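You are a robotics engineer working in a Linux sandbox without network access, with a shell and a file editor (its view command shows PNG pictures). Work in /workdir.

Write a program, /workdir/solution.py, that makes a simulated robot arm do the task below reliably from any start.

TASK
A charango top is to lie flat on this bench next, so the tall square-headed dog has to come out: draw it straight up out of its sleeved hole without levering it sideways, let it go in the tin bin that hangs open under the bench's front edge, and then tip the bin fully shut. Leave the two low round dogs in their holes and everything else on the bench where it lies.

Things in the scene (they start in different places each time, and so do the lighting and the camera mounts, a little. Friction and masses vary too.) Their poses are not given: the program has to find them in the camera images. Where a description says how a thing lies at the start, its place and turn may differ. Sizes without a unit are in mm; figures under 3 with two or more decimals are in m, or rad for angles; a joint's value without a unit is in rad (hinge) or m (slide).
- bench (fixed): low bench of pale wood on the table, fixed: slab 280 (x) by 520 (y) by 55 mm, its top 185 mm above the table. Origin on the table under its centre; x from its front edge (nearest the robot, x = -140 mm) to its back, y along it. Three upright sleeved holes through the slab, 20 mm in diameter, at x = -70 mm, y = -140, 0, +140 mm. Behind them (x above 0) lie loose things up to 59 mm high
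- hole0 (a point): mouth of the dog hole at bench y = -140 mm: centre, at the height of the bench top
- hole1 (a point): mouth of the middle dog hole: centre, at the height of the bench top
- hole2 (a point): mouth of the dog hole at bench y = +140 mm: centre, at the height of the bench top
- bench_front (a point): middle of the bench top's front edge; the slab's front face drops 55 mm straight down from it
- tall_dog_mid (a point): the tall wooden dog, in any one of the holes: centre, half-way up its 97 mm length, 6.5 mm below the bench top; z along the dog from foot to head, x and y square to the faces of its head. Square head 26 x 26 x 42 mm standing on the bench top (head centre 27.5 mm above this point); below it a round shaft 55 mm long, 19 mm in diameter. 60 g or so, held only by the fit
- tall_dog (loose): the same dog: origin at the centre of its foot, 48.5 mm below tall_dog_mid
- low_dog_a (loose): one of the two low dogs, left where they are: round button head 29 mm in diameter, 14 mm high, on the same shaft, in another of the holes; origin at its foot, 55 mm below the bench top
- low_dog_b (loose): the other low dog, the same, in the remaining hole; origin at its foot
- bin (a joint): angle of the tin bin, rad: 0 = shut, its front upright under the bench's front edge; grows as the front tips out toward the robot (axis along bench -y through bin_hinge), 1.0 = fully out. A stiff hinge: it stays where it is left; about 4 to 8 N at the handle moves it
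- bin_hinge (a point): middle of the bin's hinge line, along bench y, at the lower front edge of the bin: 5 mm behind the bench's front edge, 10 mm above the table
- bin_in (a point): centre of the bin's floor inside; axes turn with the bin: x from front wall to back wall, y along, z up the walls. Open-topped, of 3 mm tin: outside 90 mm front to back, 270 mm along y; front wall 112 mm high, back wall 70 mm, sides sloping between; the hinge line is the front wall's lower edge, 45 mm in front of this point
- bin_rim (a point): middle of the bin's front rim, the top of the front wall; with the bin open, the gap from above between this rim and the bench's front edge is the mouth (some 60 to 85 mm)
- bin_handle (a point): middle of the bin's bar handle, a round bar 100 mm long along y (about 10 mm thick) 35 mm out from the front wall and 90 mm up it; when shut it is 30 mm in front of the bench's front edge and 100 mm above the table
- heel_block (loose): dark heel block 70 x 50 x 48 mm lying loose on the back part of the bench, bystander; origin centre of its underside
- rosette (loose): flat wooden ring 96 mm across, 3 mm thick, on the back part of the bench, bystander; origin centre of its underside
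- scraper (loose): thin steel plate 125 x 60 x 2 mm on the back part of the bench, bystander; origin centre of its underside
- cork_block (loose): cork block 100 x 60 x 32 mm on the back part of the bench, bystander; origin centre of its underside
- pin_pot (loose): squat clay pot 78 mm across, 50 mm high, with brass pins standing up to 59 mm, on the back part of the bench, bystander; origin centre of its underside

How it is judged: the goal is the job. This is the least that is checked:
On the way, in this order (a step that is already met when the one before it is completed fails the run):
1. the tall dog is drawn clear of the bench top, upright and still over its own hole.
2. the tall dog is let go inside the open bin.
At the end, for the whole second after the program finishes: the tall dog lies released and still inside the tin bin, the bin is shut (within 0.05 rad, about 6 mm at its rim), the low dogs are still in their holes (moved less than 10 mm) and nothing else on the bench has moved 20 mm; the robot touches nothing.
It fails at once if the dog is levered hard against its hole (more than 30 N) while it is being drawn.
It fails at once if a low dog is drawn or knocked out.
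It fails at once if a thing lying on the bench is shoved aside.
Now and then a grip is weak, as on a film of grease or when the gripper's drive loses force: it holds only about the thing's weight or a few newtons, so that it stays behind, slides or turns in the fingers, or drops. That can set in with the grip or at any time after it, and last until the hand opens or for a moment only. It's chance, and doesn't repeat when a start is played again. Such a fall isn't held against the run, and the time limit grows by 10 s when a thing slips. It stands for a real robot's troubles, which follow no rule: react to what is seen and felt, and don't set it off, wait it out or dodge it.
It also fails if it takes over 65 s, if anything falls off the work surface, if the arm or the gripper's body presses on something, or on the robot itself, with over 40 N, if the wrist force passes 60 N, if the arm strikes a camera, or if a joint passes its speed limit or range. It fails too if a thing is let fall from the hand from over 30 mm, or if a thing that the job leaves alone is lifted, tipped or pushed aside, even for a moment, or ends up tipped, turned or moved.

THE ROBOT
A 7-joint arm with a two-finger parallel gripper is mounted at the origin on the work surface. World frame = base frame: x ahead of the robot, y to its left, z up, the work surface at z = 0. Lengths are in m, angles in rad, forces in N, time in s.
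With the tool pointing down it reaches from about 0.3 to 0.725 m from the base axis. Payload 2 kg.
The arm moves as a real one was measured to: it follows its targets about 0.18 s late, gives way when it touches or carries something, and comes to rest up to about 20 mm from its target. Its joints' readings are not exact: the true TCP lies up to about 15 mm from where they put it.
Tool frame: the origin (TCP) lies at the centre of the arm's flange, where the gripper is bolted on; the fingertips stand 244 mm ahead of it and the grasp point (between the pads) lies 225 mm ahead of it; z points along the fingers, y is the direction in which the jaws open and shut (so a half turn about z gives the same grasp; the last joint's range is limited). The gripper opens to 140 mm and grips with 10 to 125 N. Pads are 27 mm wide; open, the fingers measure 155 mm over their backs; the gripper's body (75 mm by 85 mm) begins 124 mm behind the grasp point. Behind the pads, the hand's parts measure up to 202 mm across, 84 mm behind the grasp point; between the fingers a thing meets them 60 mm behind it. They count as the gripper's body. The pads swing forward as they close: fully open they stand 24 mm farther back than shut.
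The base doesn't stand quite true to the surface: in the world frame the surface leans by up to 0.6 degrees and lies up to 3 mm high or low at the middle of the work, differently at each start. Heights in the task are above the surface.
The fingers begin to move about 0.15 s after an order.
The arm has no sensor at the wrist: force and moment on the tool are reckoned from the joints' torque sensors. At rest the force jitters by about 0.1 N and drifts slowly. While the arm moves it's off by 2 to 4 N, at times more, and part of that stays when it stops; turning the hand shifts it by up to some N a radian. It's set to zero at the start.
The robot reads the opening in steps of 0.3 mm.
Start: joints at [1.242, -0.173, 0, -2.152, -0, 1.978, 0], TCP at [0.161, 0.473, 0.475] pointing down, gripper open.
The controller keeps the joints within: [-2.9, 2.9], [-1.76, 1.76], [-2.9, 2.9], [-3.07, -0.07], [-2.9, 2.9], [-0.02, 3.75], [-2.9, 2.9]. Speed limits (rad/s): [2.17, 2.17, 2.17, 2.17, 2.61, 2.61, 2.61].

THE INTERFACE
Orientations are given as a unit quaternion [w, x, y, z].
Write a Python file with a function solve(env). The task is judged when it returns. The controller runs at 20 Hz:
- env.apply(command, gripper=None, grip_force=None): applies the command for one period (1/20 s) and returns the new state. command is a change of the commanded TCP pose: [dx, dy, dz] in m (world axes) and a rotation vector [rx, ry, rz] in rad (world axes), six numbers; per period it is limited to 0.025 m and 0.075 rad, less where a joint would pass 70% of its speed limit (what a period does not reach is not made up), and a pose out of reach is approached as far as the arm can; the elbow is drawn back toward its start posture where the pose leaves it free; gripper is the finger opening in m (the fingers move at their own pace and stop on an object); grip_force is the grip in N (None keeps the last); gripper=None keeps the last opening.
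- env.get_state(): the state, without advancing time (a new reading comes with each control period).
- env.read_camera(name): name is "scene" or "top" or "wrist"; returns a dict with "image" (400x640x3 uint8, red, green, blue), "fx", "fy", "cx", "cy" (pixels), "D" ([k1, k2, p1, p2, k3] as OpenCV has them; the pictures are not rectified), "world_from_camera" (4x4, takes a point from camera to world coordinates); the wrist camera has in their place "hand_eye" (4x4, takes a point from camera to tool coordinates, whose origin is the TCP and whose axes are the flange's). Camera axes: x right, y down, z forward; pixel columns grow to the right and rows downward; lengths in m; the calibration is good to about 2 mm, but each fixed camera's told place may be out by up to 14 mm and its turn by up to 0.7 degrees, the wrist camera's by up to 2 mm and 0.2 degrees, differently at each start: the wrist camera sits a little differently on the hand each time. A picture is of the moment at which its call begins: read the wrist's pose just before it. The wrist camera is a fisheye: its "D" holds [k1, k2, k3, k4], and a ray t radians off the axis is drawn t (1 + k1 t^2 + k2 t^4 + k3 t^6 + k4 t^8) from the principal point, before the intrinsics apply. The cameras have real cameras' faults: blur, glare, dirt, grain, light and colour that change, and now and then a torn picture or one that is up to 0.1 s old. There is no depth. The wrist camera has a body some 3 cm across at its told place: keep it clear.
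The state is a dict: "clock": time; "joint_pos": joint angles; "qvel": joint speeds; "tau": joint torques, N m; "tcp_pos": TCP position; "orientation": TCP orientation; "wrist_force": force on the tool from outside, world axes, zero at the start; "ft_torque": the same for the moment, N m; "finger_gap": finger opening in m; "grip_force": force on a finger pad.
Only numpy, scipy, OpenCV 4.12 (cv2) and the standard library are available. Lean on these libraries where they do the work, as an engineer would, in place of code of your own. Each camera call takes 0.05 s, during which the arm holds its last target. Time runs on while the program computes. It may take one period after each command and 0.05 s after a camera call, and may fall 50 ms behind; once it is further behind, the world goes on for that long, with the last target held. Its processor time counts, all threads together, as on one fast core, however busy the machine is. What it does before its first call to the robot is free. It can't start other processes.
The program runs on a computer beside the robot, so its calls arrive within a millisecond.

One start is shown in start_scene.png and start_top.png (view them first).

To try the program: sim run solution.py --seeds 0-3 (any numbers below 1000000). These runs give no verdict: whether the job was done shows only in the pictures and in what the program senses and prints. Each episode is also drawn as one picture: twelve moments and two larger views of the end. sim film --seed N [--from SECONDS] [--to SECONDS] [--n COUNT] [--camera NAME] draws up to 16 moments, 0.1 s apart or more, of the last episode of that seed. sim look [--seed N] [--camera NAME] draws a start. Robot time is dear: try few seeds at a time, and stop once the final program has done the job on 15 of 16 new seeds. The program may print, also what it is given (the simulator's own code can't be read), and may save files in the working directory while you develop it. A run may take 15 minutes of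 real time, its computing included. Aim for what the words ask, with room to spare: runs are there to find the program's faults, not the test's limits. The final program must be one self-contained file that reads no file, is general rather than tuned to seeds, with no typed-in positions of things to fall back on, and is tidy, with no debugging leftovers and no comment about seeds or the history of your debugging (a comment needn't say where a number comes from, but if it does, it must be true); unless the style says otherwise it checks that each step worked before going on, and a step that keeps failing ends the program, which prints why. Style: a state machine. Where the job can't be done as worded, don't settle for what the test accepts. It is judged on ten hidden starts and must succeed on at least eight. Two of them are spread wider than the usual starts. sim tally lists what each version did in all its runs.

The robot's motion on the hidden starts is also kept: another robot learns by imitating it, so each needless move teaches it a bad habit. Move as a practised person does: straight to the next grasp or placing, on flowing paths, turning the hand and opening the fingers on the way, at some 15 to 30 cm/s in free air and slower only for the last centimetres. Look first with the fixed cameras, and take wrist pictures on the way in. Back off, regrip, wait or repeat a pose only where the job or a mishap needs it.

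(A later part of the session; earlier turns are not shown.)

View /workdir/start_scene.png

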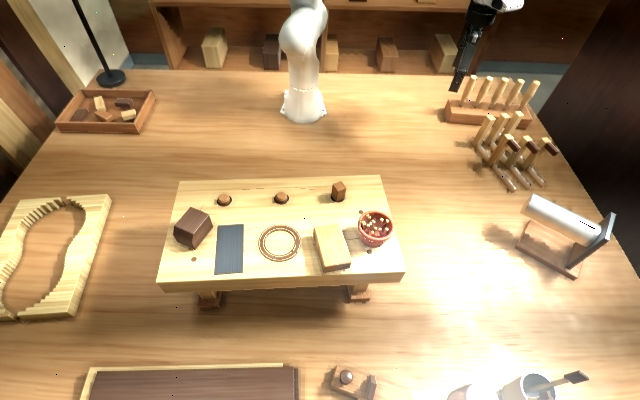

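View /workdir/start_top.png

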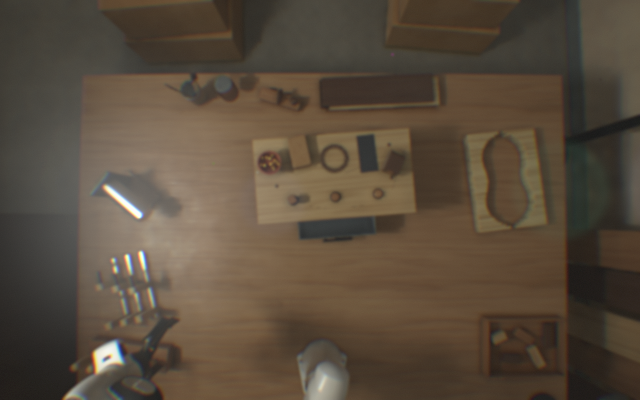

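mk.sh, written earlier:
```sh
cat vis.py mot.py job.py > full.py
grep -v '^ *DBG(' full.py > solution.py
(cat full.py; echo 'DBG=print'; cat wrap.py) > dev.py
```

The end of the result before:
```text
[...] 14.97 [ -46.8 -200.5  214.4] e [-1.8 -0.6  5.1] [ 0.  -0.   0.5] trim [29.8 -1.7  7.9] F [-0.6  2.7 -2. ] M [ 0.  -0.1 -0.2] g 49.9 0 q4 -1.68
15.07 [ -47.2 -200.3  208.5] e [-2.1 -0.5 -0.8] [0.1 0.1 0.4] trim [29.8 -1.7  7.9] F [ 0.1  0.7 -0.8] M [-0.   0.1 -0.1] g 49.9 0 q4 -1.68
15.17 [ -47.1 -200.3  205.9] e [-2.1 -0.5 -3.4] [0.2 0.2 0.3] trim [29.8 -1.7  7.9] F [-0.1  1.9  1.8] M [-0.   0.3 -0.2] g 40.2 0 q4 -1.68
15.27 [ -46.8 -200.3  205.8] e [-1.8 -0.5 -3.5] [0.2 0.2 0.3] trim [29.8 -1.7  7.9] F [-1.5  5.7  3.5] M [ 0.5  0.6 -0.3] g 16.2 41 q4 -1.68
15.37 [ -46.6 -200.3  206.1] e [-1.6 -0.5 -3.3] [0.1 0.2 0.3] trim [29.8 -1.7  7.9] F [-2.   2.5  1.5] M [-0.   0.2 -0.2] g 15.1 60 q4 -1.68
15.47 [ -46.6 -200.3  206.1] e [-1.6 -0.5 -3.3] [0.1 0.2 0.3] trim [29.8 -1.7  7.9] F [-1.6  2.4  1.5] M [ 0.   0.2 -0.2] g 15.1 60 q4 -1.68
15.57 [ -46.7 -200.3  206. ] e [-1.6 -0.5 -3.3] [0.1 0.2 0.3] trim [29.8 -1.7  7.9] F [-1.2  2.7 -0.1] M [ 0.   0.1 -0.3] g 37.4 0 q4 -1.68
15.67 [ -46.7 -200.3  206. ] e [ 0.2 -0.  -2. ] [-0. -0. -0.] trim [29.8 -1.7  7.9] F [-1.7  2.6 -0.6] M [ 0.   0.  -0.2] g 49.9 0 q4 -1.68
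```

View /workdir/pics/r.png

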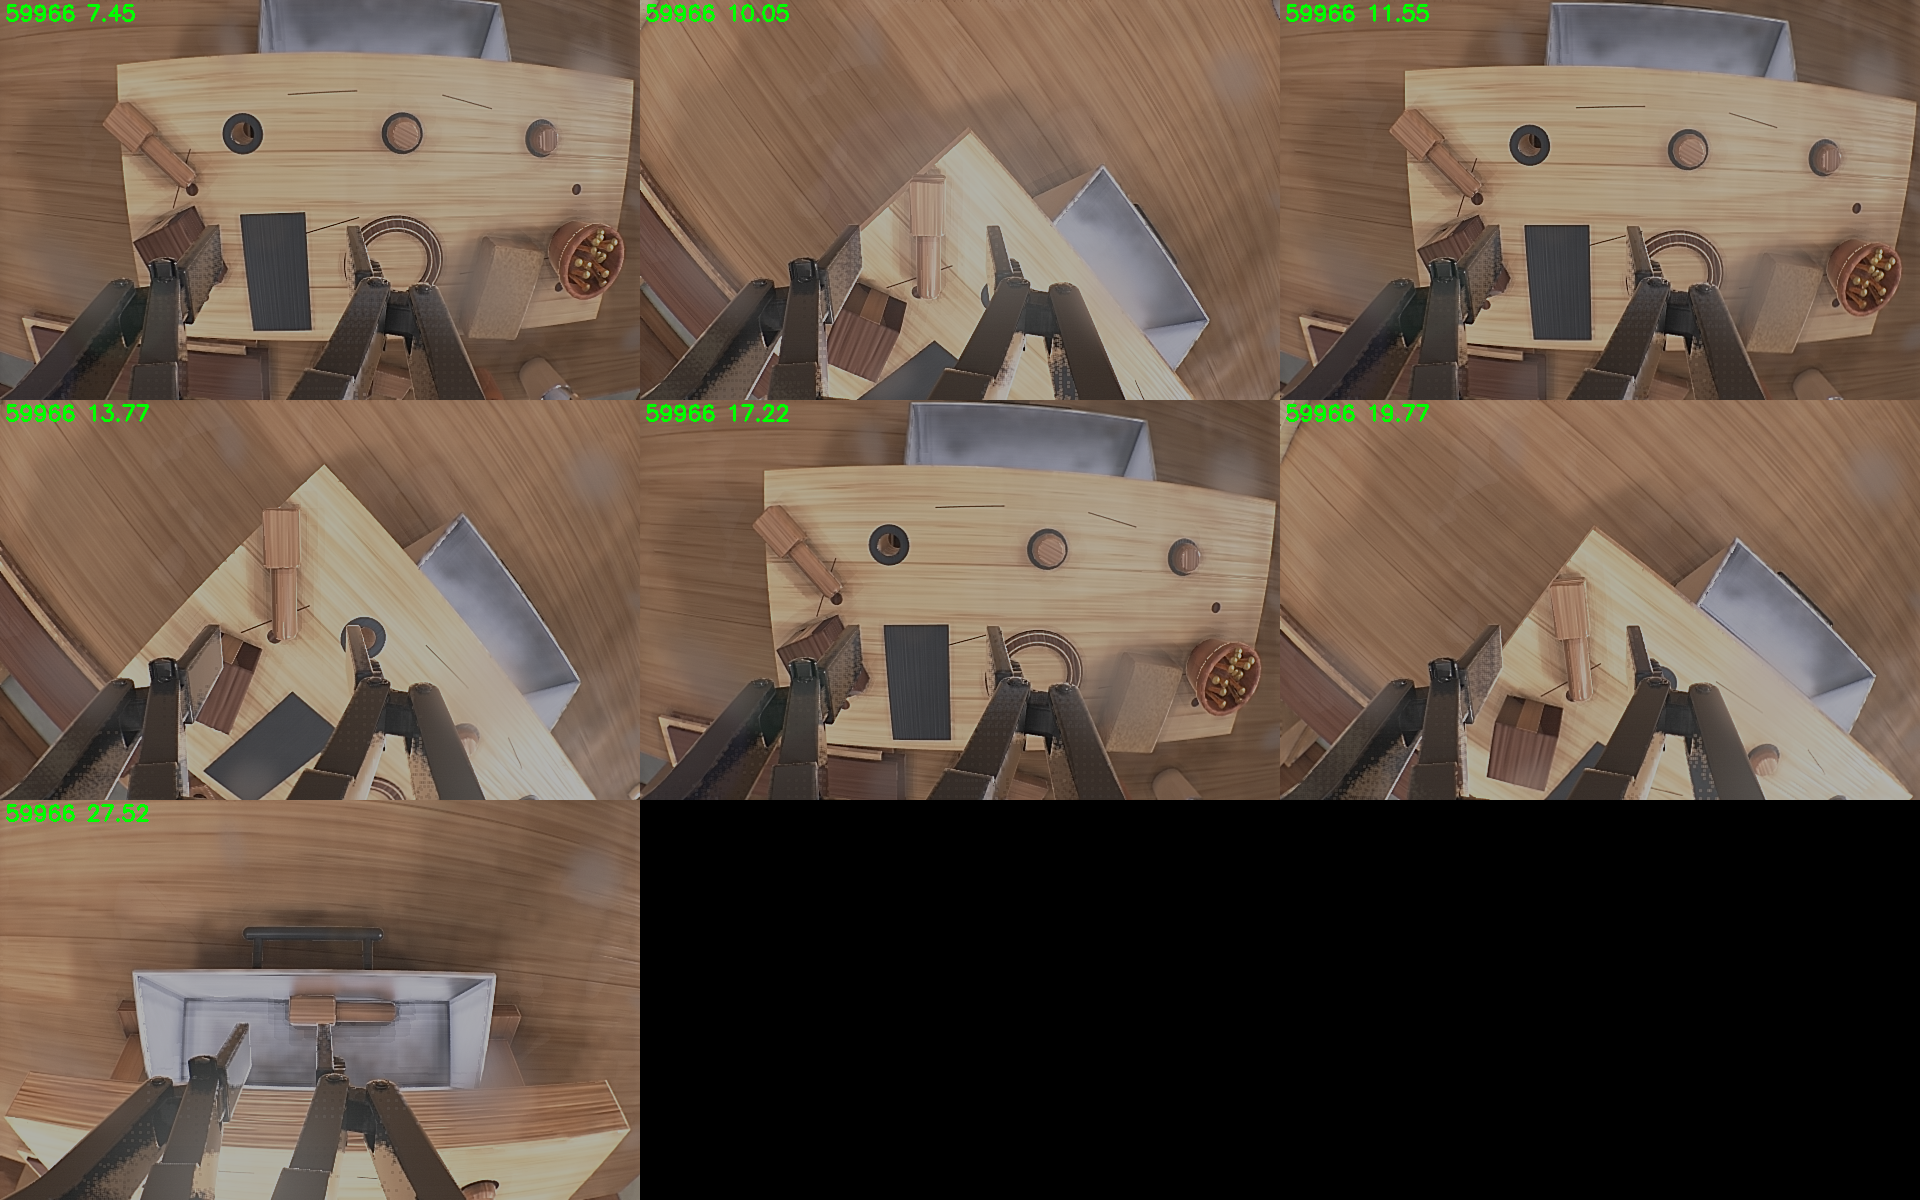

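```bash
cd /workdir && cat mk.sh && wc -l solution.py && cat solution.py | head -520
```

```bash
cd /workdir && cat job.py
```

```text
cat vis.py mot.py job.py > full.py
grep -v '^ *DBG(' full.py > solution.py
(cat full.py; echo 'DBG=print'; cat wrap.py) > dev.py
953 solution.py
"""Draw the tall bench dog, lay it in the tilting bin and tip the bin shut."""
from collections import Counter, deque
from itertools import product
from operator import itemgetter

import cv2
import numpy as np
from scipy.ndimage import gaussian_filter1d
from scipy.optimize import least_squares
from scipy.spatial.transform import Rotation as Rot

# The bench, in its own frame (m).
TOP, SLAB, HALF_X, HALF_Y = 0.185, 0.055, 0.140, 0.260
HOLES = np.array([[-0.070, y, TOP] for y in (-0.140, 0.0, 0.140)])
SLEEVE_R = 0.018
# The tall dog.
HEAD_W, HEAD_H, SHAFT_L, SHAFT_R = 0.026, 0.042, 0.055, 0.0095
HEAD_SEEN = 0.024  # width of the head's outline as it shows in pictures
# The bin.
HINGE = np.array([-0.135, 0.0, 0.010])
BIN_HALF, BIN_DEPTH, FRONT_WALL, BACK_WALL, TIN = 0.135, 0.090, 0.112, 0.070, 0.003
HANDLE_OUT, HANDLE_UP, HANDLE_HALF, HANDLE_R = 0.035, 0.090, 0.050, 0.005
# The hand, in the tool frame.
GRASP_Z, TIP_Z, PAD_HALF = 0.225, 0.244, 0.0135
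GRIP_HEIGHT = 0.027  # of the grasp point above the underside of the dog's head

X, Y, Z = np.eye(3)


def turn_z(angle):
    c, s = np.cos(angle), np.sin(angle)
    return np.array([[c, -s, 0.0], [s, c, 0.0], [0.0, 0.0, 1.0]])


def bench_axes(bench):
    return turn_z(bench[3]) @ cv2.Rodrigues(np.r_[bench[4:], 0.0])[0]


def to_world(bench, points):
    """Bench coordinates to world; bench is the middle hole's (x, y, z), then yaw, roll and pitch."""
    return (np.asarray(points) - HOLES[1]) @ bench_axes(bench).T + bench[:3]


def to_bench(bench, points):
    return (np.asarray(points) - bench[:3]) @ bench_axes(bench) + HOLES[1]


def from_bin(angle, points):
    """Bin coordinates (origin on the hinge, z up the front wall) to the bench's."""
    c, s = np.cos(angle), np.sin(angle)
    return np.asarray(points) @ np.array([[c, 0.0, s], [0.0, 1.0, 0.0], [-s, 0.0, c]]) + HINGE


def box(xs, ys, zs):
    return np.array(list(product(xs, ys, zs)))


def tool_pose(state):
    return state["tcp_pos"], Rot.from_quat(np.roll(state["orientation"], -1))


# ---------------------------------------------------------------- vision

LIGHT_AND_HUE = np.array([[1, 1, 1], [8, -8, 0], [0, 4, -4]]).T / 3  # from log red, green and blue


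class View:
    """One picture with its camera model; the hand's own image is masked out."""

    def __init__(self, shot, state):
        self.focal = np.array([shot["fx"], shot["fy"]])
        self.centre = np.array([shot["cx"], shot["cy"]])
        self.distortion = shot["D"]
        self.fisheye = "hand_eye" in shot
        self.image = np.log(cv2.GaussianBlur(shot["image"].astype(np.float32), (0, 0), 0.8) + 20)
        self.clear = np.zeros(self.image.shape[:2], np.uint8)
        self.clear[4:-4, 4:-4] = 1
        if not self.fisheye:
            self.axes, self.eye = shot["world_from_camera"][:3, :3], shot["world_from_camera"][:3, 3]
            return
        self.tool = tcp, rot = tool_pose(state)
        self.axes = rot.as_matrix() @ shot["hand_eye"][:3, :3]
        self.eye = tcp + rot.apply(shot["hand_eye"][:3, 3])
        half = state["finger_gap"] / 2
        pad = box((-0.015, 0.015), (half - 0.002, half + 0.013), (TIP_Z - 0.002, 0.170))
        links = np.vstack([box((-0.020, 0.020), (half - 0.003, half + 0.045), (0.180,)),
                           box((-0.022, 0.022), (0.0, half + 0.065), (0.110,))])
        for part, side in product((pad, links), (1, -1)):
            self.hide(tcp + rot.apply(part * [1, side, 1]))

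    def hide(self, corners):
        cv2.fillConvexPoly(self.clear, cv2.convexHull(self.project(corners).astype(np.int32)), 0)

    def project(self, points):
        local = (points - self.eye) @ self.axes
        xy = local[..., :2] / np.maximum(local[..., 2:], 1e-3)
        r2 = xy[..., :1] ** 2 + xy[..., 1:] ** 2 + 1e-12
        k1, k2 = self.distortion[:2]
        if self.fisheye:
            t = np.arctan(np.sqrt(r2))
            scale = t * (1 + k1 * t ** 2 + k2 * t ** 4) / np.sqrt(r2)
        else:
            scale = 1 + k1 * r2 + k2 * r2 ** 2
        return xy * scale * self.focal + self.centre

    def sample(self, pixels):
        """Log colour at a 2-D array of pixels, and whether each can be seen."""
        pixels = pixels.astype(np.float32)
        return (cv2.remap(self.image, pixels, None, cv2.INTER_LINEAR, borderMode=cv2.BORDER_REPLICATE),
                cv2.remap(self.clear, pixels, None, cv2.INTER_NEAREST) > 0)

    def normals(self, points, tangents):
        """Pixels of edge points and the unit normals there; outward for an edge run anticlockwise."""
        pixels = self.project(points)
        along = self.project(points + 1e-3 * tangents) - pixels
        along /= np.linalg.norm(along, axis=-1, keepdims=True) + 1e-9
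        return pixels, along[..., ::-1] * [-1, 1]

    def contrast(self, points, tangents, reach=1.5):
        """Inside minus outside colour across edges, zero where they are hidden."""
        pixels, normals = self.normals(points, tangents)
        inner, seen_in = self.sample(pixels - reach * normals)
        outer, seen_out = self.sample(pixels + reach * normals)
        seen = seen_in & seen_out
        return (inner - outer) * seen[..., None], seen


def segment(a, b, count):
    a, b = np.asarray(a, float), np.asarray(b, float)
    points = a + (np.arange(count)[:, None] + 0.5) / count * (b - a)
    return points, np.tile((b - a) / np.linalg.norm(b - a), (count, 1))


def join(parts):
    return tuple(np.vstack(column) for column in zip(*parts))


def bench_edges(eye):
    """Edges with the pale bench top on their inner side: front, ends and the sleeves' near arcs."""
    parts = [segment((-HALF_X, HALF_Y, TOP), (-HALF_X, -HALF_Y, TOP), 40),
             segment((-HALF_X, -HALF_Y, TOP), (0.02, -HALF_Y, TOP), 16),
             segment((0.02, HALF_Y, TOP), (-HALF_X, HALF_Y, TOP), 16)]
    angles = np.linspace(0, 2 * np.pi, 36, endpoint=False)
    out = np.c_[np.cos(angles), np.sin(angles), 0 * angles]
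    for hole in HOLES:
        near = out[out @ (eye - hole) > -0.03 * (eye[2] - TOP)]
        parts.append((hole + SLEEVE_R * near, np.cross(near, Z)))
    return join(parts)


def locate_bench(view):
    """Search a plan view at the bench's height for a pale rectangle of its size."""
    cell = 0.005
    xs, ys = np.arange(0.25, 1.05, cell), np.arange(-0.65, 0.65, cell)
    grid = np.stack(np.broadcast_arrays(xs[:, None], ys[None, :], TOP), -1)
    plan = cv2.GaussianBlur(view.sample(view.project(grid))[0].mean(-1), (0, 0), 1)
    rows, cols = plan.shape
    a, b = round(HALF_X / cell), round(HALF_Y / cell)
    found = []
    for degrees in np.arange(-44.0, 45.0, 2.0):
        warp = cv2.getRotationMatrix2D((cols / 2, rows / 2), degrees, 1)
        turned = cv2.warpAffine(plan, warp, (cols, rows), flags=cv2.INTER_LINEAR | cv2.WARP_INVERSE_MAP,
                                borderMode=cv2.BORDER_REPLICATE)
        long_sides = cv2.blur(np.clip(cv2.Sobel(turned, -1, 0, 1), -0.3, 0.3), (2 * b + 1, 1))
        ends = cv2.blur(np.clip(cv2.Sobel(turned, -1, 1, 0), -0.3, 0.3), (1, 2 * a + 1))
        fit = long_sides[:-2 * a, b:-b] - long_sides[2 * a:, b:-b] + ends[a:-a, :-2 * b] - ends[a:-a, 2 * b:]
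        _, score, _, (col, row) = cv2.minMaxLoc(fit)
        col, row = warp @ [col + b, row + a, 1]
        found.append((score, xs[0] + row * cell, ys[0] + col * cell, np.radians(degrees)))
    _, x, y, yaw = max(found)
    return np.r_[[x, y, 0.0] + turn_z(yaw) @ HOLES[1], yaw, 0.0, 0.0]


def fit_bench(view, guess, search):
    """Fit the bench's edges within `search` m of a guess. Returns the pose and the share that matched."""
    points, tangents = bench_edges(to_bench(guess, view.eye))
    height_sd, lean_sd = (0.01, 0.012) if view.fisheye else (1e-4, 1e-4)
    steps = np.linspace(-search, search, 2 * round(search / 0.004) + 1)
    shifts = box(steps, steps, (-height_sd, 0.0, height_sd))
    step, _ = view.contrast(to_world(guess, points[::2]) + shifts[:, None],
                            tangents[::2] @ bench_axes(guess).T, reach=3)
    pose = guess + np.r_[shifts[np.clip(step.mean(-1), -0.3, 0.3).sum(1).argmax()], 0.0, 0.0, 0.0]
    prior = np.r_[guess[:4], 0.0, 0.0]
    prior_sd = np.array([0.02, 0.02, height_sd, 0.04, lean_sd, lean_sd])
    for reach in (8, 4, 3):
        pixels, normals = view.normals(to_world(pose, points), tangents @ bench_axes(pose).T)
        offsets = np.arange(-reach - 2, reach + 2.1, 0.5)
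        colour, seen = view.sample(pixels[:, None] + offsets[:, None] * normals[:, None])
        fall = -gaussian_filter1d(colour.mean(-1), 1.5, axis=1, order=1)[:, 4:-4]
        peak = fall.argmax(1)
        seen = seen.all(1)
        use = seen & (fall.max(1) > 0.008) & (peak > 0) & (peak < fall.shape[1] - 1)
        if use.sum() < 25:
            return guess, 0.0
        edge = (pixels + offsets[4 + peak][:, None] * normals)[use]

        def misfit(p):
            off = ((view.project(to_world(p, points[use])) - edge) * normals[use]).sum(1)
            return np.r_[off / np.sqrt(1 + (3 * off / reach) ** 2), (p - prior) / prior_sd]

        result = least_squares(misfit, pose, method="lm", x_scale=prior_sd, ftol=1e-3)
        pose = result.x
    return pose, (np.abs(result.fun[:-6]) < 0.77).sum() / max(seen.sum(), 70)


def head_standing_out(view, bench):
    """For each hole, how much darker than the bench beside it the picture is where a tall head would show."""
    head = box((-0.005, 0.0, 0.005), (-0.006, 0.0, 0.006), (HEAD_H - 0.008, HEAD_H - 0.004, HEAD_H))
    left, middle, right = (view.sample(view.project(to_world(bench, HOLES[:, None] + head + side * Y)))[0].mean(-1)
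                           for side in (-0.030, 0.0, 0.030))
    return np.median(np.maximum(left, right) - middle, axis=1)


def head_edges(eye):
    """The edges of an upright head, origin under its centre, that can be seen from `eye`."""
    corners = HEAD_SEEN / 2 * np.array([[1, -1, 0], [1, 1, 0], [-1, 1, 0], [-1, -1, 0]])
    lit = [eye @ side > HEAD_SEEN / 2 for side in (X, Y, -X, -Y)]
    parts = []
    for k in range(4):
        a, b = corners[k], corners[(k + 1) % 4]
        parts.append(segment(a + HEAD_H * Z, b + HEAD_H * Z, 8))
        if lit[k]:
            parts.append(segment(a, b, 8))
        if lit[k] != lit[k - 1]:
            parts.append(segment(a, a + HEAD_H * Z, 4))
    return join(parts)


def fit_head(view, base):
    """Yaw (modulo a quarter turn) of a square head standing near `base`, and how clearly that yaw stands out."""
    steps = (-0.001, 0.0, 0.001)
    places = base + box(steps, steps, (0.0,))
    yaws = np.radians(np.arange(0, 90, 3))
    tried = []
    for yaw in yaws:
        turn = turn_z(yaw)
        points, tangents = head_edges((view.eye - base) @ turn)
        step, seen = view.contrast(places[:, None] + points @ turn.T, tangents @ turn.T, 1.2)
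        tried.append((np.linalg.norm(step @ LIGHT_AND_HUE, axis=-1), seen))
    strengths = np.concatenate([strength[seen] for strength, seen in tried])
    if len(strengths) < 30 * len(places) * len(yaws):
        return 0.0, 0.0
    usual = 1.5 * strengths.mean() + 0.005
    scores = [(np.tanh(strength / usual).sum(1) / np.maximum(seen.sum(1), 30)).max() for strength, seen in tried]
    scores = gaussian_filter1d(scores, 0.8, mode="wrap")
    return yaws[scores.argmax()], scores.max() - np.median(scores)


def fit_bin(view, bench):
    """The bin's angle from its rim, its walls' edges and its dark handle, and the match in 0..1."""
    angles = np.arange(-0.06, 1.1, 0.01)
    rim = [(0.0, side * BIN_HALF, FRONT_WALL) for side in (1, -1)]
    back = [(BIN_DEPTH, side * BIN_HALF, BACK_WALL) for side in (1, -1)]
    walls = join([segment(*rim, 30), segment(rim[0], back[0], 8), segment(rim[1], back[1], 8)])
    bar = segment((-HANDLE_OUT, HANDLE_HALF, HANDLE_UP), (-HANDLE_OUT, -HANDLE_HALF, HANDLE_UP), 12)
    eye = to_bench(bench, view.eye)

    def swept(points, tangents):
        local = np.array([from_bin(a, points) for a in angles])
        along = np.array([from_bin(a, tangents) - HINGE for a in angles]) @ bench_axes(bench).T
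        under_slab = np.zeros(local.shape[:2], bool)
        for height in (TOP, TOP - SLAB):
            crossing = local[..., 0] + (eye[0] - local[..., 0]) * (height - local[..., 2]) / (eye[2] - local[..., 2])
            under_slab |= crossing > -HALF_X - 0.003
        return to_world(bench, local), along, ~under_slab

    points, tangents, open_to_view = swept(*walls)
    step, _ = view.contrast(points, tangents)
    tint = np.abs(step[..., 0] - step[..., 2])
    wall_score = (np.tanh(tint / 0.15 + np.abs(step[..., 1]) / 0.6) * open_to_view).mean(1)
    points, tangents, open_to_view = swept(*bar)
    pixels, normals = view.normals(points, tangents)
    width = 1.7 * HANDLE_R * view.focal[0] / np.linalg.norm(points - view.eye, axis=-1, keepdims=True)
    (middle, seen), (front, _), (behind, _) = (view.sample(pixels + k * width * normals) for k in (0, 1, -1))
    dark = np.minimum(front, behind)[..., 0] - middle[..., 0]
    bar_score = (np.tanh(np.maximum(dark, 0) / 0.3) * seen * open_to_view).mean(1)
    scores = gaussian_filter1d(0.6 * wall_score + 0.4 * bar_score, 1.0)
    return angles[scores.argmax()], scores.max()


def head_detail(view, slides):
    """The fine detail up the near face and over the top of a held head, as a unit vector for each slide."""
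    across = np.linspace(-0.005, 0.009, 10)
    near = [(-HEAD_SEEN / 2, 0.0, z) for z in np.linspace(HEAD_H, 0.002, 16)]
    top = [(x, 0.0, 0.0) for x in np.arange(-HEAD_SEEN / 2, HEAD_SEEN / 2 + 0.005, 0.0008)]
    spots = (np.array(near + top)[:, None] + across[:, None] * Y).reshape(-1, 3)
    spots = spots + (GRASP_Z + GRIP_HEIGHT - HEAD_H + np.asarray(slides))[:, None, None] * Z
    tcp, rot = view.tool
    colour = view.sample(view.project(tcp + spots @ rot.as_matrix().T))[0].reshape(len(slides), -1, len(across), 3)
    colour = colour @ LIGHT_AND_HUE
    detail = np.tanh((colour - gaussian_filter1d(colour, 4, axis=1)) / 0.1).reshape(len(slides), -1)
    return detail / (np.linalg.norm(detail, axis=1, keepdims=True) + 1e-9)


def wood_in_bin(view, bench, angle):
    """The area (m^2) of the largest wood-coloured patch seen through the mouth of the grey bin."""
    cell = 0.002
    rim = from_bin(angle, [0.0, 0.0, FRONT_WALL])
    edge = np.array([-HALF_X, 0.0, TOP - SLAB])
    width = np.linalg.norm(edge - rim)
    across = np.arange(0.005, width - 0.005, cell)[:, None, None] / width
    along = np.arange(0.01 - BIN_HALF, BIN_HALF - 0.01, cell)[:, None]
    mouth = rim + across * (edge - rim) + along * Y
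    colour, seen = view.sample(view.project(to_world(bench, mouth)))
    eye = to_bench(bench, view.eye)
    seen &= mouth[..., 0] + (eye[0] - mouth[..., 0]) * (TOP - mouth[..., 2]) / (eye[2] - mouth[..., 2]) < -HALF_X - 0.005
    if seen.sum() < 300:
        return 0.0
    warmth = colour[..., 0] - colour[..., 2]
    wood = (seen & (warmth > np.median(warmth[seen]) + 0.15)).astype(np.uint8)
    wood = cv2.morphologyEx(wood, cv2.MORPH_OPEN, np.ones((4, 4), np.uint8))
    return cv2.connectedComponentsWithStats(wood)[2][1:, cv2.CC_STAT_AREA].max(initial=0) * cell ** 2


def bench_redness(view, bench):
    spots = box(np.linspace(-0.13, -0.01, 9), np.linspace(-0.24, 0.24, 25), (TOP,))
    colour, seen = view.sample(view.project(to_world(bench, spots[None])))
    return np.median((colour[..., 0] - colour[..., 1])[seen])


def outline_match(view, origins, axes, edges, body, pale, reach=2):
    """How well (0..1) the dog fits at each origin: every side shows, around one wood redder than `pale`."""
    points, tangents = edges
    step, _ = view.contrast(origins[:, None] + points @ axes.T, tangents @ axes.T, reach)
    sides = np.linalg.norm(step.reshape(len(origins), -1, 4, 3).mean(2), axis=-1)
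    colour, seen = view.sample(view.project(origins[:, None] + body @ axes.T))
    wood = (np.clip((colour[..., 0] - colour[..., 1] - pale) / 0.06, 0, 1) * seen).mean(1)
    return wood ** 2 * np.exp(np.log(np.tanh(sides / 0.4) + 0.05).mean(1) - colour.std(1).mean(-1))


def find_lying_dog(view, bench, low, high, pale):
    """Search between two bench corners of one height for the dog lying there: (match, head's place, heading)."""
    a, w, r = HEAD_H / 2, HEAD_SEEN / 2, SHAFT_R
    foot = -a - SHAFT_L
    edges = join([segment(start, end, 4) for start, end in (
        ((-a, -w, HEAD_W), (a, -w, HEAD_W)), ((a, -w, HEAD_W), (a, w, HEAD_W)), ((a, w, HEAD_W), (-a, w, HEAD_W)),
        ((-a, r, w), (foot, r, w)), ((foot, r, w), (foot, -r, w)), ((foot, -r, w), (-a, -r, w)))])
    body = np.vstack([box((-0.012, 0.012), (-0.006, 0.006), (HEAD_W,)), box((-0.040, -0.052, -0.064), (0.0,), (0.02,))])

    def best(places, heading, reach):
        axes = bench_axes(bench) @ turn_z(heading)
        scores = outline_match(view, to_world(bench, places), axes, edges, body, pale, reach)
        return scores.max(), places[scores.argmax()], heading

    def polish(_, place, heading):
        steps = np.arange(-0.006, 0.0061, 0.0015)
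        return max((best(place + box(steps, steps, (0.0,)), heading + np.radians(change), 2)
                    for change in range(-12, 13, 3)), key=itemgetter(0))

    grid = box(np.arange(low[0], high[0], 0.006), np.arange(low[1], high[1], 0.006), (low[2],))
    rough = sorted((best(grid, heading, 4) for heading in np.radians(np.arange(0, 360, 12))), key=itemgetter(0))
    return max((polish(*candidate) for candidate in rough[-6:]), key=itemgetter(0))


def find_standing_dog(view, bench, hole, pale):
    """Search for the dog in its hole, or leaning with its foot caught in the mouth: (match, foot, axes on the bench)."""
    steps = (-0.004, 0.0, 0.004)
    caught = hole + box(steps, steps, (-0.004,))
    seated = hole + box((-0.0015, 0.0, 0.0015), (-0.0015, 0.0, 0.0015), (-SHAFT_L,))
    leans = np.radians(np.arange(-20, 21, 4))
    stances = [(seated, np.zeros(3))] + [(caught, lean) for lean in box(leans, leans, (0.0,))]
    body = box((-0.01, 0.01), (-0.01, 0.01), (0.004, HEAD_H))
    found = []
    for (feet, lean), yaw in product(stances, np.radians(np.arange(-45, 45, 7.5))):
        on_bench = cv2.Rodrigues(lean)[0] @ turn_z(yaw)
        axes = bench_axes(bench) @ on_bench
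        bases = to_world(bench, feet) + SHAFT_L * axes[:, 2]
        scores = outline_match(view, bases, axes, head_edges((view.eye - bases[4]) @ axes), body, pale)
        found.append((scores.max(), feet[scores.argmax()], on_bench))
    return max(found, key=itemgetter(0))


# ---------------------------------------------------------------- motion

PERIOD, LAG = 0.05, 0.18
FAST, NEAR, SLOW, ACCEL = 0.28, 0.16, 0.07, 0.8
MOST_STEP = 0.016  # per period, within what the controller carries out
SQUEEZE = 60.0
TURN_ARM = 0.2  # m of path that a radian of turn counts for
DOWN = Rot.from_rotvec(np.pi * X)


def limited(vector, length):
    return vector * min(1.0, length / (np.linalg.norm(vector) + 1e-9))


def shifted(shift):
    return np.r_[shift, 0.0, 0.0, 0.0]


def pose_vector(point, rot):
    """A hand pose as six lengths: the grasp point, then the turn away from pointing straight down."""
    return np.r_[point, TURN_ARM * (rot * DOWN.inv()).as_rotvec()]


def pose_rotation(pose):
    return Rot.from_rotvec(pose[3:] / TURN_ARM) * DOWN


def hand_pose(bench, point, along=GRASP_Z, yaw=0.0, tilt=0.0):
    """The pose with the tool axis, `along` from the flange, on a bench point; tilt leans it toward the robot."""
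    rot = Rot.from_matrix(bench_axes(bench)) * Rot.from_euler("zy", [yaw, -tilt]) * DOWN
    return pose_vector(to_world(bench, point) + rot.apply((GRASP_Z - along) * Z), rot)


def reachable_tilt(bench, point, along, wanted):
    """The largest tilt up to `wanted` that does not fold the elbow to its limit."""
    shoulder_height, wrist_back, wrist_aside, least_span = 0.333, 0.107, 0.088, 0.228
    x, y, z = to_world(bench, point)
    tilts = np.linspace(wanted, 0.0, 30)
    back = along + wrist_back
    span = np.hypot(np.hypot(x, y) - back * np.sin(tilts) - wrist_aside * np.cos(tilts),
                    z + back * np.cos(tilts) - wrist_aside * np.sin(tilts) - shoulder_height)
    return tilts[np.minimum(span, least_span).argmax()]


class Arm:
    """Steers a smooth reference toward goals and corrects the arm's offset from it."""

    def __init__(self, env):
        self.env = env
        self.state = env.get_state()
        self.reference = self.sent = self.pose
        self.velocity, self.trim, self.correction = np.zeros((3, 6))
        self.past = deque([(self.clock, self.reference)], 12)
        self.forces = deque([self.state["wrist_force"]] * 10, 10)
        self.opening = None

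    @property
    def clock(self):
        return self.state["clock"]

    @property
    def gap(self):
        return self.state["finger_gap"]

    @property
    def force(self):
        return np.mean(list(self.forces)[-3:], axis=0)

    @property
    def earlier_force(self):
        return np.mean(list(self.forces)[:6], axis=0)

    @property
    def pose(self):
        return pose_vector(self.point(GRASP_Z), tool_pose(self.state)[1])

    @property
    def backward(self):
        return -tool_pose(self.state)[1].apply(Z)

    def point(self, along):
        tcp, rot = tool_pose(self.state)
        return tcp + rot.apply(along * Z)

    def bumped(self):
        """A sudden change of force, which the reading's slow errors do not make."""
        return np.linalg.norm(self.forces[-1] - self.earlier_force) > 7.0

    def look(self, camera):
        state = self.env.get_state()
        return View(self.env.read_camera(camera), state)

    def offset(self):
        """Where the hand should be by now, given its lag, less where it is."""
        times, poses = (np.array(column) for column in zip(*self.past))
        window = self.clock - LAG + np.linspace(-0.12, 0.12, 5)
        return np.array([np.interp(window, times, column).mean() for column in poses.T]) - self.pose

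    def accept_height(self):
        """After a lift in contact, go on from the hand's height rather than make up the difference."""
        error = shifted(self.offset()[2] * Z)
        self.reference = self.reference - error
        self.past = deque([(time, pose - error) for time, pose in self.past], 12)
        self.trim = self.correction = self.correction + error

    def step(self, goal, speed, free=True):
        """One period toward `goal`. The correction is adapted only in free air."""
        bend = min(-self.state["joint_pos"][3] - 0.47, np.pi / 2)
        speed = min(speed, max(FAST * np.sin(bend) ** 2, 0.1))  # a nearly straight elbow has to turn fast
        to_go = goal - self.reference
        distance = np.linalg.norm(to_go) + 1e-9
        wanted = to_go / distance * min(speed, np.sqrt(1.1 * ACCEL * distance), 9 * distance)
        self.velocity = self.velocity + limited(wanted - self.velocity, ACCEL * PERIOD)
        self.reference = self.reference + PERIOD * self.velocity
        if free:
            error = self.offset()
            self.trim = np.clip(self.trim + 2.0 * PERIOD * error, -0.06, 0.06)
            self.correction = self.correction + 0.6 * (self.trim + 0.8 * error - self.correction)
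        target = self.sent + limited(self.reference + self.correction - self.sent, MOST_STEP)
        old, new = pose_rotation(self.sent), pose_rotation(target)
        shift = target[:3] - self.sent[:3] - new.apply(GRASP_Z * Z) + old.apply(GRASP_Z * Z)
        self.state = self.env.apply(np.r_[shift, (new * old.inv()).as_rotvec()], self.opening, SQUEEZE)
        self.sent = target
        self.past.append((self.clock, self.reference))
        self.forces.append(self.state["wrist_force"])

    def glide(self, goal, speed, blend=0.0, stop=None, free=True):
        """Head for `goal`, to within `blend` of it or else until the hand is there. False if `stop` cut that short."""
        settling = 0
        while settling < 8:
            self.step(goal, speed, free)
            if stop is not None and stop():
                self.halt()
                return False
            left = np.linalg.norm(goal - self.reference)
            if left < blend or np.linalg.norm(goal - self.pose) < 0.006:
                break
            settling += left < 0.002
        return True

    def halt(self):
        """Drop the part of the path that the arm has not yet followed."""
        self.reference = self.pose
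        self.velocity = np.zeros(6)
        self.past = deque([(self.clock, self.reference)], 12)
        self.forces.extend([self.forces[-1]] * 10)

    def set_fingers(self, opening):
```

```text


# ---------------------------------------------------------------- the job

FOOT_Z = GRASP_Z + GRIP_HEIGHT + SHAFT_L  # the held dog's foot, from the flange
OPEN, RELEASED = 0.070, 0.050
HEAD_CLEAR, DOG_LIKELY, DOG_CLEAR = 0.10, 0.27, 0.42  # least picture matches for the head's yaw and a fallen dog
MOST_TRIES = 4


class GiveUp(Exception):
    """The job cannot go on; the message says why."""


def nearest_turn(angle, period, near=0.0):
    return angle - period * round((angle - near) / period)


class Job:
    """The state machine: each state is a method that returns the next one, or None when the job is done.

    survey -> approach -> grip -> draw -> carry -> release -> shut
    A dog that slips in its hole: reseat -> grip. One that drops: search -> approach (back in its hole),
    take_perched -> carry, pick_up -> lay_in -> shut, or return_to_bin -> shut (it fell into the bin).
    """

    def __init__(self, env):
        self.arm = Arm(env)
        self.bench = None
        self.fixes = deque(maxlen=3)
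        self.pale = 0.0  # the bench top's redness in the wrist pictures
        self.hole = None
        self.head_yaw = 0.0
        self.head_yaws = deque(maxlen=3)
        self.bin_angles = []  # the first is used only until there are others
        self.as_gripped = None  # the head in the wrist picture when the fingers closed
        self.slide = 0.0  # how far the dog has slid toward the fingertips since
        self.fallen = None  # place and turn of a dog that has dropped

    def run(self):
        state, tries = self.survey, Counter()
        while state is not None:
            name = state.__name__
            tries[name] += 1
            if tries[name] > MOST_TRIES:
                raise GiveUp(f"step '{name}' has been tried {MOST_TRIES} times without getting the job done")
            print(f"{self.arm.clock:5.2f} s  {name}")
            state = state()

    # Things known and sensed.

    @property
    def bin_angle(self):
        return np.median(self.bin_angles[1:] or self.bin_angles)

    def on_bench(self, along):
        return to_bench(self.bench, self.arm.point(along))

    def foot_height(self):
        return self.on_bench(FOOT_Z + self.slide)[2] - TOP

    def empty_handed(self):
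        return self.arm.gap < 0.014

    def mishap(self):
        return self.empty_handed() or self.arm.bumped()

    def sight(self):
        """Refine the bench, the choice of hole, the head's yaw and the bin's angle from one wrist picture."""
        view = self.arm.look("wrist")
        bench, match = fit_bench(view, self.bench, 0.036 if len(self.head_yaws) < 2 else 0.012)
        yaw, clarity = fit_head(view, to_world(bench, self.hole))
        head_seen = clarity > HEAD_CLEAR
        DBG('  sight %.2f' % self.arm.clock, bench, '%.2f  %.0f %.2f' % (match, np.degrees(yaw), clarity))
        if match < (0.4 if head_seen else 0.65):
            return
        self.pale = bench_redness(view, bench)
        self.fixes.append(bench)
        self.bench = np.median(self.fixes, axis=0)
        if head_seen:
            self.head_yaws.append(nearest_turn(yaw - bench[3], np.pi / 2, self.head_yaw))
            self.head_yaw = np.median(self.head_yaws)
        elif clarity > 0 and not self.head_yaws:
            for hole in HOLES[HOLES[:, 1] != self.hole[1]]:
                if fit_head(view, to_world(bench, hole))[1] > 1.2 * HEAD_CLEAR:
                    self.hole = hole
        angle, match = fit_bin(view, bench)
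        if match > 0.6:
            self.bin_angles.append(angle)

    def note_grip(self):
        self.as_gripped, self.slide = head_detail(self.arm.look("wrist"), [0.0])[0], 0.0

    def measure_slide(self):
        slides = np.arange(0.0, 0.040, 0.002)
        likeness = head_detail(self.arm.look("wrist"), slides) @ self.as_gripped
        self.slide = slides[likeness.argmax()] if likeness.max() > likeness[0] + 0.15 else 0.0
        DBG('  slide', self.slide, '%.2f %.2f' % (likeness[0], likeness.max()))
        return self.slide

    def dog_in_bin(self):
        return wood_in_bin(self.arm.look("wrist"), self.bench, self.bin_angle) > 1e-4

    # Poses.

    def over_hole(self, lift):
        return hand_pose(self.bench, self.hole + (GRIP_HEIGHT + lift) * Z, yaw=self.head_yaw)

    def leaning(self, point, along, tilt, yaw=0.0):
        return hand_pose(self.bench, point, along, yaw, reachable_tilt(self.bench, point, along, tilt))

    def pushing(self, angle, y, standoff=0.0, rise=0.0):
        """The shut fingers' side against the bin's front at a given angle, their tips a little below its rim."""
        overlap = 0.024 + 0.008 * angle
        rim = from_bin(angle, [0.0, y, FRONT_WALL])
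        tilt = reachable_tilt(self.bench, rim + [-0.02 - standoff, 0.0, rise - overlap], TIP_Z, 0.42)
        lean = min(angle, tilt)
        edge = rim + overlap * np.array([np.sin(lean), 0.0, -np.cos(lean)])
        tip = edge - PAD_HALF * np.array([np.cos(tilt), 0.0, np.sin(tilt)]) + [-standoff, 0.0, rise]
        return hand_pose(self.bench, tip, TIP_Z, tilt=tilt)

    # States.

    def survey(self):
        """Find the bench, the tall dog's hole and the bin with the fixed cameras."""
        top_view, scene_view = self.arm.look("top"), self.arm.look("scene")
        top, top_match = fit_bench(top_view, locate_bench(top_view), 0.008)
        if top_match > 0.6:
            scene, scene_match = fit_bench(scene_view, top, 0.044)
        else:
            scene, scene_match = fit_bench(scene_view, locate_bench(scene_view), 0.008)
            top, top_match = fit_bench(top_view, scene, 0.044)
        if max(top_match, scene_match) <= 0.6:
            return self.survey
        self.bench = np.average([top, scene], axis=0, weights=[top_match, scene_match])
        self.bin_angles = [fit_bin(top_view, top)[0]]
        darkness = head_standing_out(scene_view, scene)
        DBG('survey', top, scene, top_match, scene_match, darkness)
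        # If the tall dog does not stand out, go over the middle hole, where the wrist camera sees all three.
        self.hole = HOLES[1]
        if scene_match > 0.4 and darkness.max() > 0.05 + 1.5 * np.median(darkness):
            self.hole = HOLES[darkness.argmax()]
            yaw, clarity = fit_head(scene_view, to_world(scene, self.hole))
            DBG('   scene yaw', np.degrees(yaw), clarity)
            if clarity > 0.07:
                self.head_yaw = nearest_turn(yaw - scene[3], np.pi / 2)
        self.arm.opening = OPEN
        self.arm.glide(self.over_hole(0.12), FAST, blend=0.07)
        return self.approach

    def approach(self):
        """Come down over the head, taking wrist pictures; stay above it until the hand is lined up."""
        arm = self.arm
        arm.opening = OPEN
        end = arm.clock + 4.0
        while arm.clock < end:
            self.sight()
            for _ in range(3):
                off = self.over_hole(0.0) - arm.pose
                off = np.linalg.norm(np.r_[off[:2], 0.3 * off[3:]])
                sure = len(self.head_yaws) >= 2 and abs(self.head_yaws[-1] - self.head_yaws[-2]) < 0.15
                if sure and off < 0.008 and arm.pose[2] < self.over_hole(0.085)[2]:
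                    return self.grip
                arm.step(self.over_hole(min(0.045 + off, 0.10) if sure else 0.095), 0.2)
        if not self.head_yaws:
            self.hole = HOLES[1]
        return self.approach

    def grip(self):
        """Lower the pads beside the head and close them; the gap tells whether they have it squarely."""
        arm = self.arm
        if arm.pose[2] > self.over_hole(0.04)[2]:
            arm.glide(self.over_hole(0.0), 0.12, blend=0.035)
            self.sight()
        if not arm.glide(self.over_hole(0.0), 0.09, stop=arm.bumped):
            arm.glide(self.over_hole(0.07), NEAR, blend=0.01)
            return self.approach
        DBG('err', (self.over_hole(0.0) - arm.pose) * 1000)
        arm.set_fingers(0.0)
        if abs(arm.gap - HEAD_W) > 0.006:
            arm.set_fingers(OPEN)
            arm.glide(self.over_hole(0.07), NEAR, blend=0.01)
            return self.approach
        self.note_grip()
        return self.draw

    def lift_to(self, height, unloaded, least_grip=0.0):
        """Raise the foot along the hole's axis, giving way to sideways force. False if it binds or the grip fails."""
        arm = self.arm
        axis = bench_axes(self.bench)[:, 2]
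        end = arm.clock + 2.5
        while self.foot_height() < height:
            force = arm.force - unloaded
            sideways = force - axis * (force @ axis)
            size = np.linalg.norm(sideways) + 1e-9
            binds = size > 12 or np.linalg.norm(force) > 35 or arm.clock > end
            if binds or self.empty_handed() or arm.state["grip_force"] < least_grip:
                return False
            arm.reference = arm.reference + shifted(2.5e-4 * sideways * max(0.0, 1 - 0.6 / size))
            arm.step(arm.reference + shifted(0.05 * axis), 0.08, free=False)
        return True

    def draw(self):
        """Draw the dog straight up, looking half-way and at the top whether it has come along."""
        unloaded = self.arm.earlier_force
        if not self.lift_to(-0.032, unloaded, least_grip=0.3 * SQUEEZE) or self.measure_slide() > 0.005:
            return self.reseat
        if self.lift_to(0.005, unloaded):
            self.measure_slide()
            if self.foot_height() > -0.015 and self.lift_to(0.008, unloaded):
                self.arm.accept_height()
                return self.carry
        return self.search if self.empty_handed() else self.reseat

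    def reseat(self):
        """Let the dog back down its hole, if it is not down already, and open the hand for a fresh grip."""
        arm = self.arm
        arm.halt()
        self.measure_slide()
        raised = self.foot_height() + SHAFT_L
        if raised > 0.012 and not self.empty_handed():
            down = shifted((0.004 - raised) * bench_axes(self.bench)[:, 2])
            arm.glide(arm.reference + down, 0.05, stop=self.mishap, free=False)
        arm.set_fingers(OPEN)
        return self.grip

    def carry(self):
        """Swing the dog over the front edge and down along the bin's front wall, foot into the corner."""
        arm, foot = self.arm, FOOT_Z + self.slide
        y = np.clip(self.hole[1], -0.06, 0.06)
        rest = from_bin(self.bin_angle, [TIN + SHAFT_R + 0.004, y, TIN + 0.008])
        tilt = reachable_tilt(self.bench, rest, foot, np.clip(self.bin_angle - 0.22, 0.38, 0.55))
        axis = np.array([-np.sin(tilt), 0.0, np.cos(tilt)])
        DBG('angle', self.bin_angle, np.array(self.bin_angles), 'tilt', tilt)
        path = [([-HALF_X - 0.040, y, TOP + 0.022], 0.4 * tilt, FAST, 0.03),
                (rest + 0.085 * axis, tilt, FAST, 0.03),
                (rest + 0.025 * axis, tilt, NEAR, 0.015)]
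        rim_height = from_bin(self.bin_angle, FRONT_WALL * Z)[2]
        unhindered = all(arm.glide(self.leaning(point, foot, lean), speed, blend, stop=self.mishap)
                         for point, lean, speed, blend in path)
        DBG('  unhindered', unhindered, self.on_bench(foot))
        if not self.empty_handed() and (unhindered or self.on_bench(foot)[2] < rim_height):
            arm.glide(self.leaning(rest, foot, tilt), SLOW, stop=self.mishap)
        DBG('foot', self.on_bench(foot), rest)
        if self.empty_handed():
            return self.search
        if self.on_bench(foot)[2] < rim_height - 0.010:
            return self.release
        arm.glide(arm.reference + shifted(0.03 * Z), NEAR, blend=0.005)
        self.measure_slide()
        return self.carry

    def release(self):
        """Let go, and draw the fingers back out past the dog while checking that it stays in the bin."""
        arm = self.arm
        arm.set_fingers(RELEASED)
        tip = self.on_bench(TIP_Z)
        back = arm.backward @ bench_axes(self.bench)
        tilt = np.arctan2(-back[0], back[2])
        out = tip + back * max(0.135 - np.linalg.norm((tip - HINGE)[::2]), 0.04)
        arm.glide(self.leaning(out, TIP_Z, tilt), NEAR, blend=0.012)
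        return self.shut if self.dog_in_bin() else self.search

    def shut(self):
        """Push the bin's front beside the handle, along its arc, until the stop is felt."""
        arm, angle = self.arm, self.bin_angle
        y = np.copysign((HANDLE_HALF + BIN_HALF) / 2, self.on_bench(TIP_Z)[1])

        def close_once_clear():
            if np.linalg.norm((self.on_bench(TIP_Z) - HINGE)[::2]) > FRONT_WALL + 0.004:
                arm.opening = 0.0
            return arm.bumped()

        if not (arm.glide(self.pushing(angle, y, 0.036, 0.062), 0.2, 0.02, stop=close_once_clear)
                and arm.glide(self.pushing(angle, y, 0.016), 0.13, 0.010, stop=close_once_clear)):
            return self.look_at_bin
        unloaded, inward = arm.force, bench_axes(self.bench)[:, 0]
        shut_pose, end = self.pushing(0.0, y), arm.clock + 5.0
        short = deque(maxlen=4)  # of the shut position, over the last periods
        while arm.clock < end:
            short.append((shut_pose - arm.pose)[:3] @ inward)
            push = (unloaded - arm.force) @ inward
            if push > 16 and short[-1] < 0.012 and short[0] - short[-1] < 0.001:
                DBG('push', push, 'short', short[-1] * 1000)
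                arm.halt()
                arm.glide(self.pushing(0.0, y, 0.035, 0.035), NEAR)
                return None
            if push > 28 or short[-1] < -0.020:
                break
            # Past the shut angle the goal goes on straight into the stop.
            goal = self.pushing(max(angle, 0.0), y, 0.1 * min(angle, 0.0))
            if np.linalg.norm(goal - arm.reference) < 0.015:
                angle -= 0.06
            arm.step(goal, np.clip(3 * (short[-1] - 0.008), 0.03, 0.11), free=False)
        DBG('push failed', push, short)
        arm.halt()
        return self.look_at_bin

    # Recovery.

    def stand_off(self, x, y=0.0):
        """Rise clear of everything, to where the wrist camera sees the ground on the robot's side of bench x."""
        arm = self.arm
        height = self.on_bench(TIP_Z)[2]
        if height < TOP + 0.03:
            arm.glide(arm.pose + shifted((TOP + 0.06 - height) * (arm.backward - 0.1 * X)), NEAR, blend=0.03)
        arm.glide(hand_pose(self.bench, [x, y, TOP + 0.14], TIP_Z), FAST)

    def return_to_bin(self):
        self.arm.glide(self.pushing(self.bin_angle, 0.01, 0.036, 0.11), FAST, blend=0.03)
        return self.shut

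    def look_at_bin(self):
        """The push went wrong: see how the bin stands now."""
        self.stand_off(-0.17)
        self.bin_angles = [fit_bin(self.arm.look("wrist"), self.bench)[0]]
        return self.return_to_bin

    def look_for_dog(self, on_table):
        """A wrist picture with everything that could pass for the fallen dog masked out."""
        view = self.arm.look("wrist")
        if on_table:
            others = [box((-HALF_X - 0.015, HALF_X), (-HALF_Y, HALF_Y), (0.0, TOP)),
                      from_bin(self.bin_angle, box((0.0, BIN_DEPTH), (-BIN_HALF, BIN_HALF), (0.0, FRONT_WALL))),
                      from_bin(self.bin_angle, box((-0.045, 0.0), (-0.06, 0.06), (0.08, 0.10)))]
        else:
            others = [hole + box((-0.015, 0.015), (-0.015, 0.015), (0.0, 0.014))
                      for hole in HOLES if hole[1] != self.hole[1]]
            others.append(box((0.02, HALF_X), (-HALF_Y, HALF_Y), (TOP,)))
        for corners in others:
            view.hide(to_world(self.bench, corners))
        return view

    def search_bench(self):
        self.stand_off(-0.03, 0.7 * self.hole[1])
        view = self.look_for_dog(on_table=False)
        standing = find_standing_dog(view, self.bench, self.hole, self.pale)
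        lying = find_lying_dog(view, self.bench, (-HALF_X + 0.008, -HALF_Y, TOP), (0.0, HALF_Y, TOP), self.pale)
        DBG('search', standing, lying)
        if standing[0] > max(DOG_LIKELY, 0.7 * lying[0]):
            self.fallen = standing[1:]
            self.head_yaws.clear()
            return self.approach if standing[1][2] < TOP - SHAFT_L / 2 else self.take_perched
        self.fallen = lying[1:]
        return self.pick_up if lying[0] > DOG_CLEAR else None

    def search_front(self, x):
        self.stand_off(x)
        if self.dog_in_bin():
            return self.return_to_bin
        match, *self.fallen = find_lying_dog(self.look_for_dog(on_table=True), self.bench,
                                             (x - 0.18, -0.33, 0.0), (x + 0.02, 0.33, 0.0), self.pale)
        DBG('table', match, self.fallen)
        return self.pick_up if match > DOG_CLEAR else None

    def search(self):
        """The dog has left the fingers: look for it on the bench, in the bin and on the table, nearest first."""
        self.arm.halt()
        self.arm.opening = OPEN
        if self.on_bench(TIP_Z)[0] > -HALF_X + 0.03:
            found = self.search_bench() or self.search_front(-0.17)
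        else:
            found = self.search_front(-0.17) or self.search_bench()
        return found or self.search_front(-0.29) or self.search

    def take_perched(self):
        """Take the dog along its own axis where it leans in the mouth of its hole, and lift it upright."""
        arm = self.arm
        foot, axes = self.fallen
        rot = Rot.from_matrix(bench_axes(self.bench) @ axes) * DOWN

        def along(height):
            return pose_vector(to_world(self.bench, foot + (SHAFT_L + GRIP_HEIGHT + height) * axes[:, 2]), rot)

        arm.glide(along(0.05), NEAR)
        if not arm.glide(along(0.0), SLOW, stop=arm.bumped):
            return self.search
        arm.set_fingers(0.0)
        self.note_grip()
        self.head_yaw = np.arctan2(axes[1, 0], axes[0, 0])
        arm.glide(along(0.015), SLOW, blend=0.003, free=False)
        arm.glide(self.over_hole(SHAFT_L + 0.02), SLOW, stop=self.empty_handed)
        return self.search if self.empty_handed() else self.carry

    def pick_up(self):
        """Take a lying dog across its head, after a closer look."""
        arm = self.arm
        place, heading = self.fallen
        yaw = nearest_turn(heading, np.pi)
        arm.glide(hand_pose(self.bench, np.r_[place[:2], TOP + 0.10], TIP_Z, yaw), FAST, blend=0.03)
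        if not arm.glide(hand_pose(self.bench, place + 0.09 * Z, TIP_Z, yaw), NEAR, stop=arm.bumped):
            return self.search
        around = np.array([0.018, 0.018, 0.0])
        match, place, heading = find_lying_dog(self.look_for_dog(on_table=place[2] < TOP), self.bench,
                                               place - around, place + around, self.pale)
        DBG('pick', match, place, heading)
        if match < DOG_LIKELY:
            return self.search
        yaw = nearest_turn(heading, np.pi, yaw)
        arm.opening = RELEASED
        arm.glide(hand_pose(self.bench, place + 0.04 * Z, TIP_Z, yaw), NEAR, blend=0.01)
        arm.glide(hand_pose(self.bench, place + 0.005 * Z, TIP_Z, yaw), SLOW, stop=arm.bumped)
        arm.set_fingers(0.0)
        if abs(arm.gap - HEAD_W) > 0.006:
            arm.set_fingers(RELEASED)
            return self.search
        arm.glide(hand_pose(self.bench, np.r_[place[:2], TOP + 0.05], TIP_Z, yaw), NEAR, 0.02, stop=self.empty_handed)
        self.fallen = place, yaw
        return self.search if self.empty_handed() else self.lay_in

    def lay_in(self):
        """Turn the picked-up dog to lie along the bin and lower it onto the inside of the front wall."""
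        arm = self.arm
        yaw = np.copysign(np.pi / 2, self.fallen[1])
        rest = from_bin(self.bin_angle, [TIN + 0.028, 0.0, 0.070])
        tilt = self.bin_angle - 0.33
        axis = np.array([-np.sin(tilt), 0.0, np.cos(tilt)])
        path = [([-HALF_X - 0.075, 0.0, TOP + 0.05], 0.6 * tilt, FAST, 0.03),
                (rest + 0.04 * axis, tilt, NEAR, 0.015),
                (rest, tilt, 0.05, 0.0)]
        for point, lean, speed, blend in path:
            if not arm.glide(self.leaning(point, TIP_Z, lean, yaw), speed, blend, stop=self.mishap):
                DBG('  mishap', arm.clock, arm.gap, self.on_bench(TIP_Z))
                break
        if self.empty_handed():
            return self.search
        if self.on_bench(TIP_Z)[2] > rest[2] + 0.02:
            return self.lay_in
        arm.set_fingers(HEAD_W + 0.012)
        arm.glide(self.leaning(rest + 0.10 * axis, TIP_Z, tilt, yaw), NEAR, blend=0.02)
        arm.glide(self.pushing(self.bin_angle, 0.0, 0.0, 0.11), FAST)
        return self.shut if self.dog_in_bin() else self.search


def solve(env):
    try:
        Job(env).run()
    except GiveUp as reason:
        print("Stopped:", reason)
```

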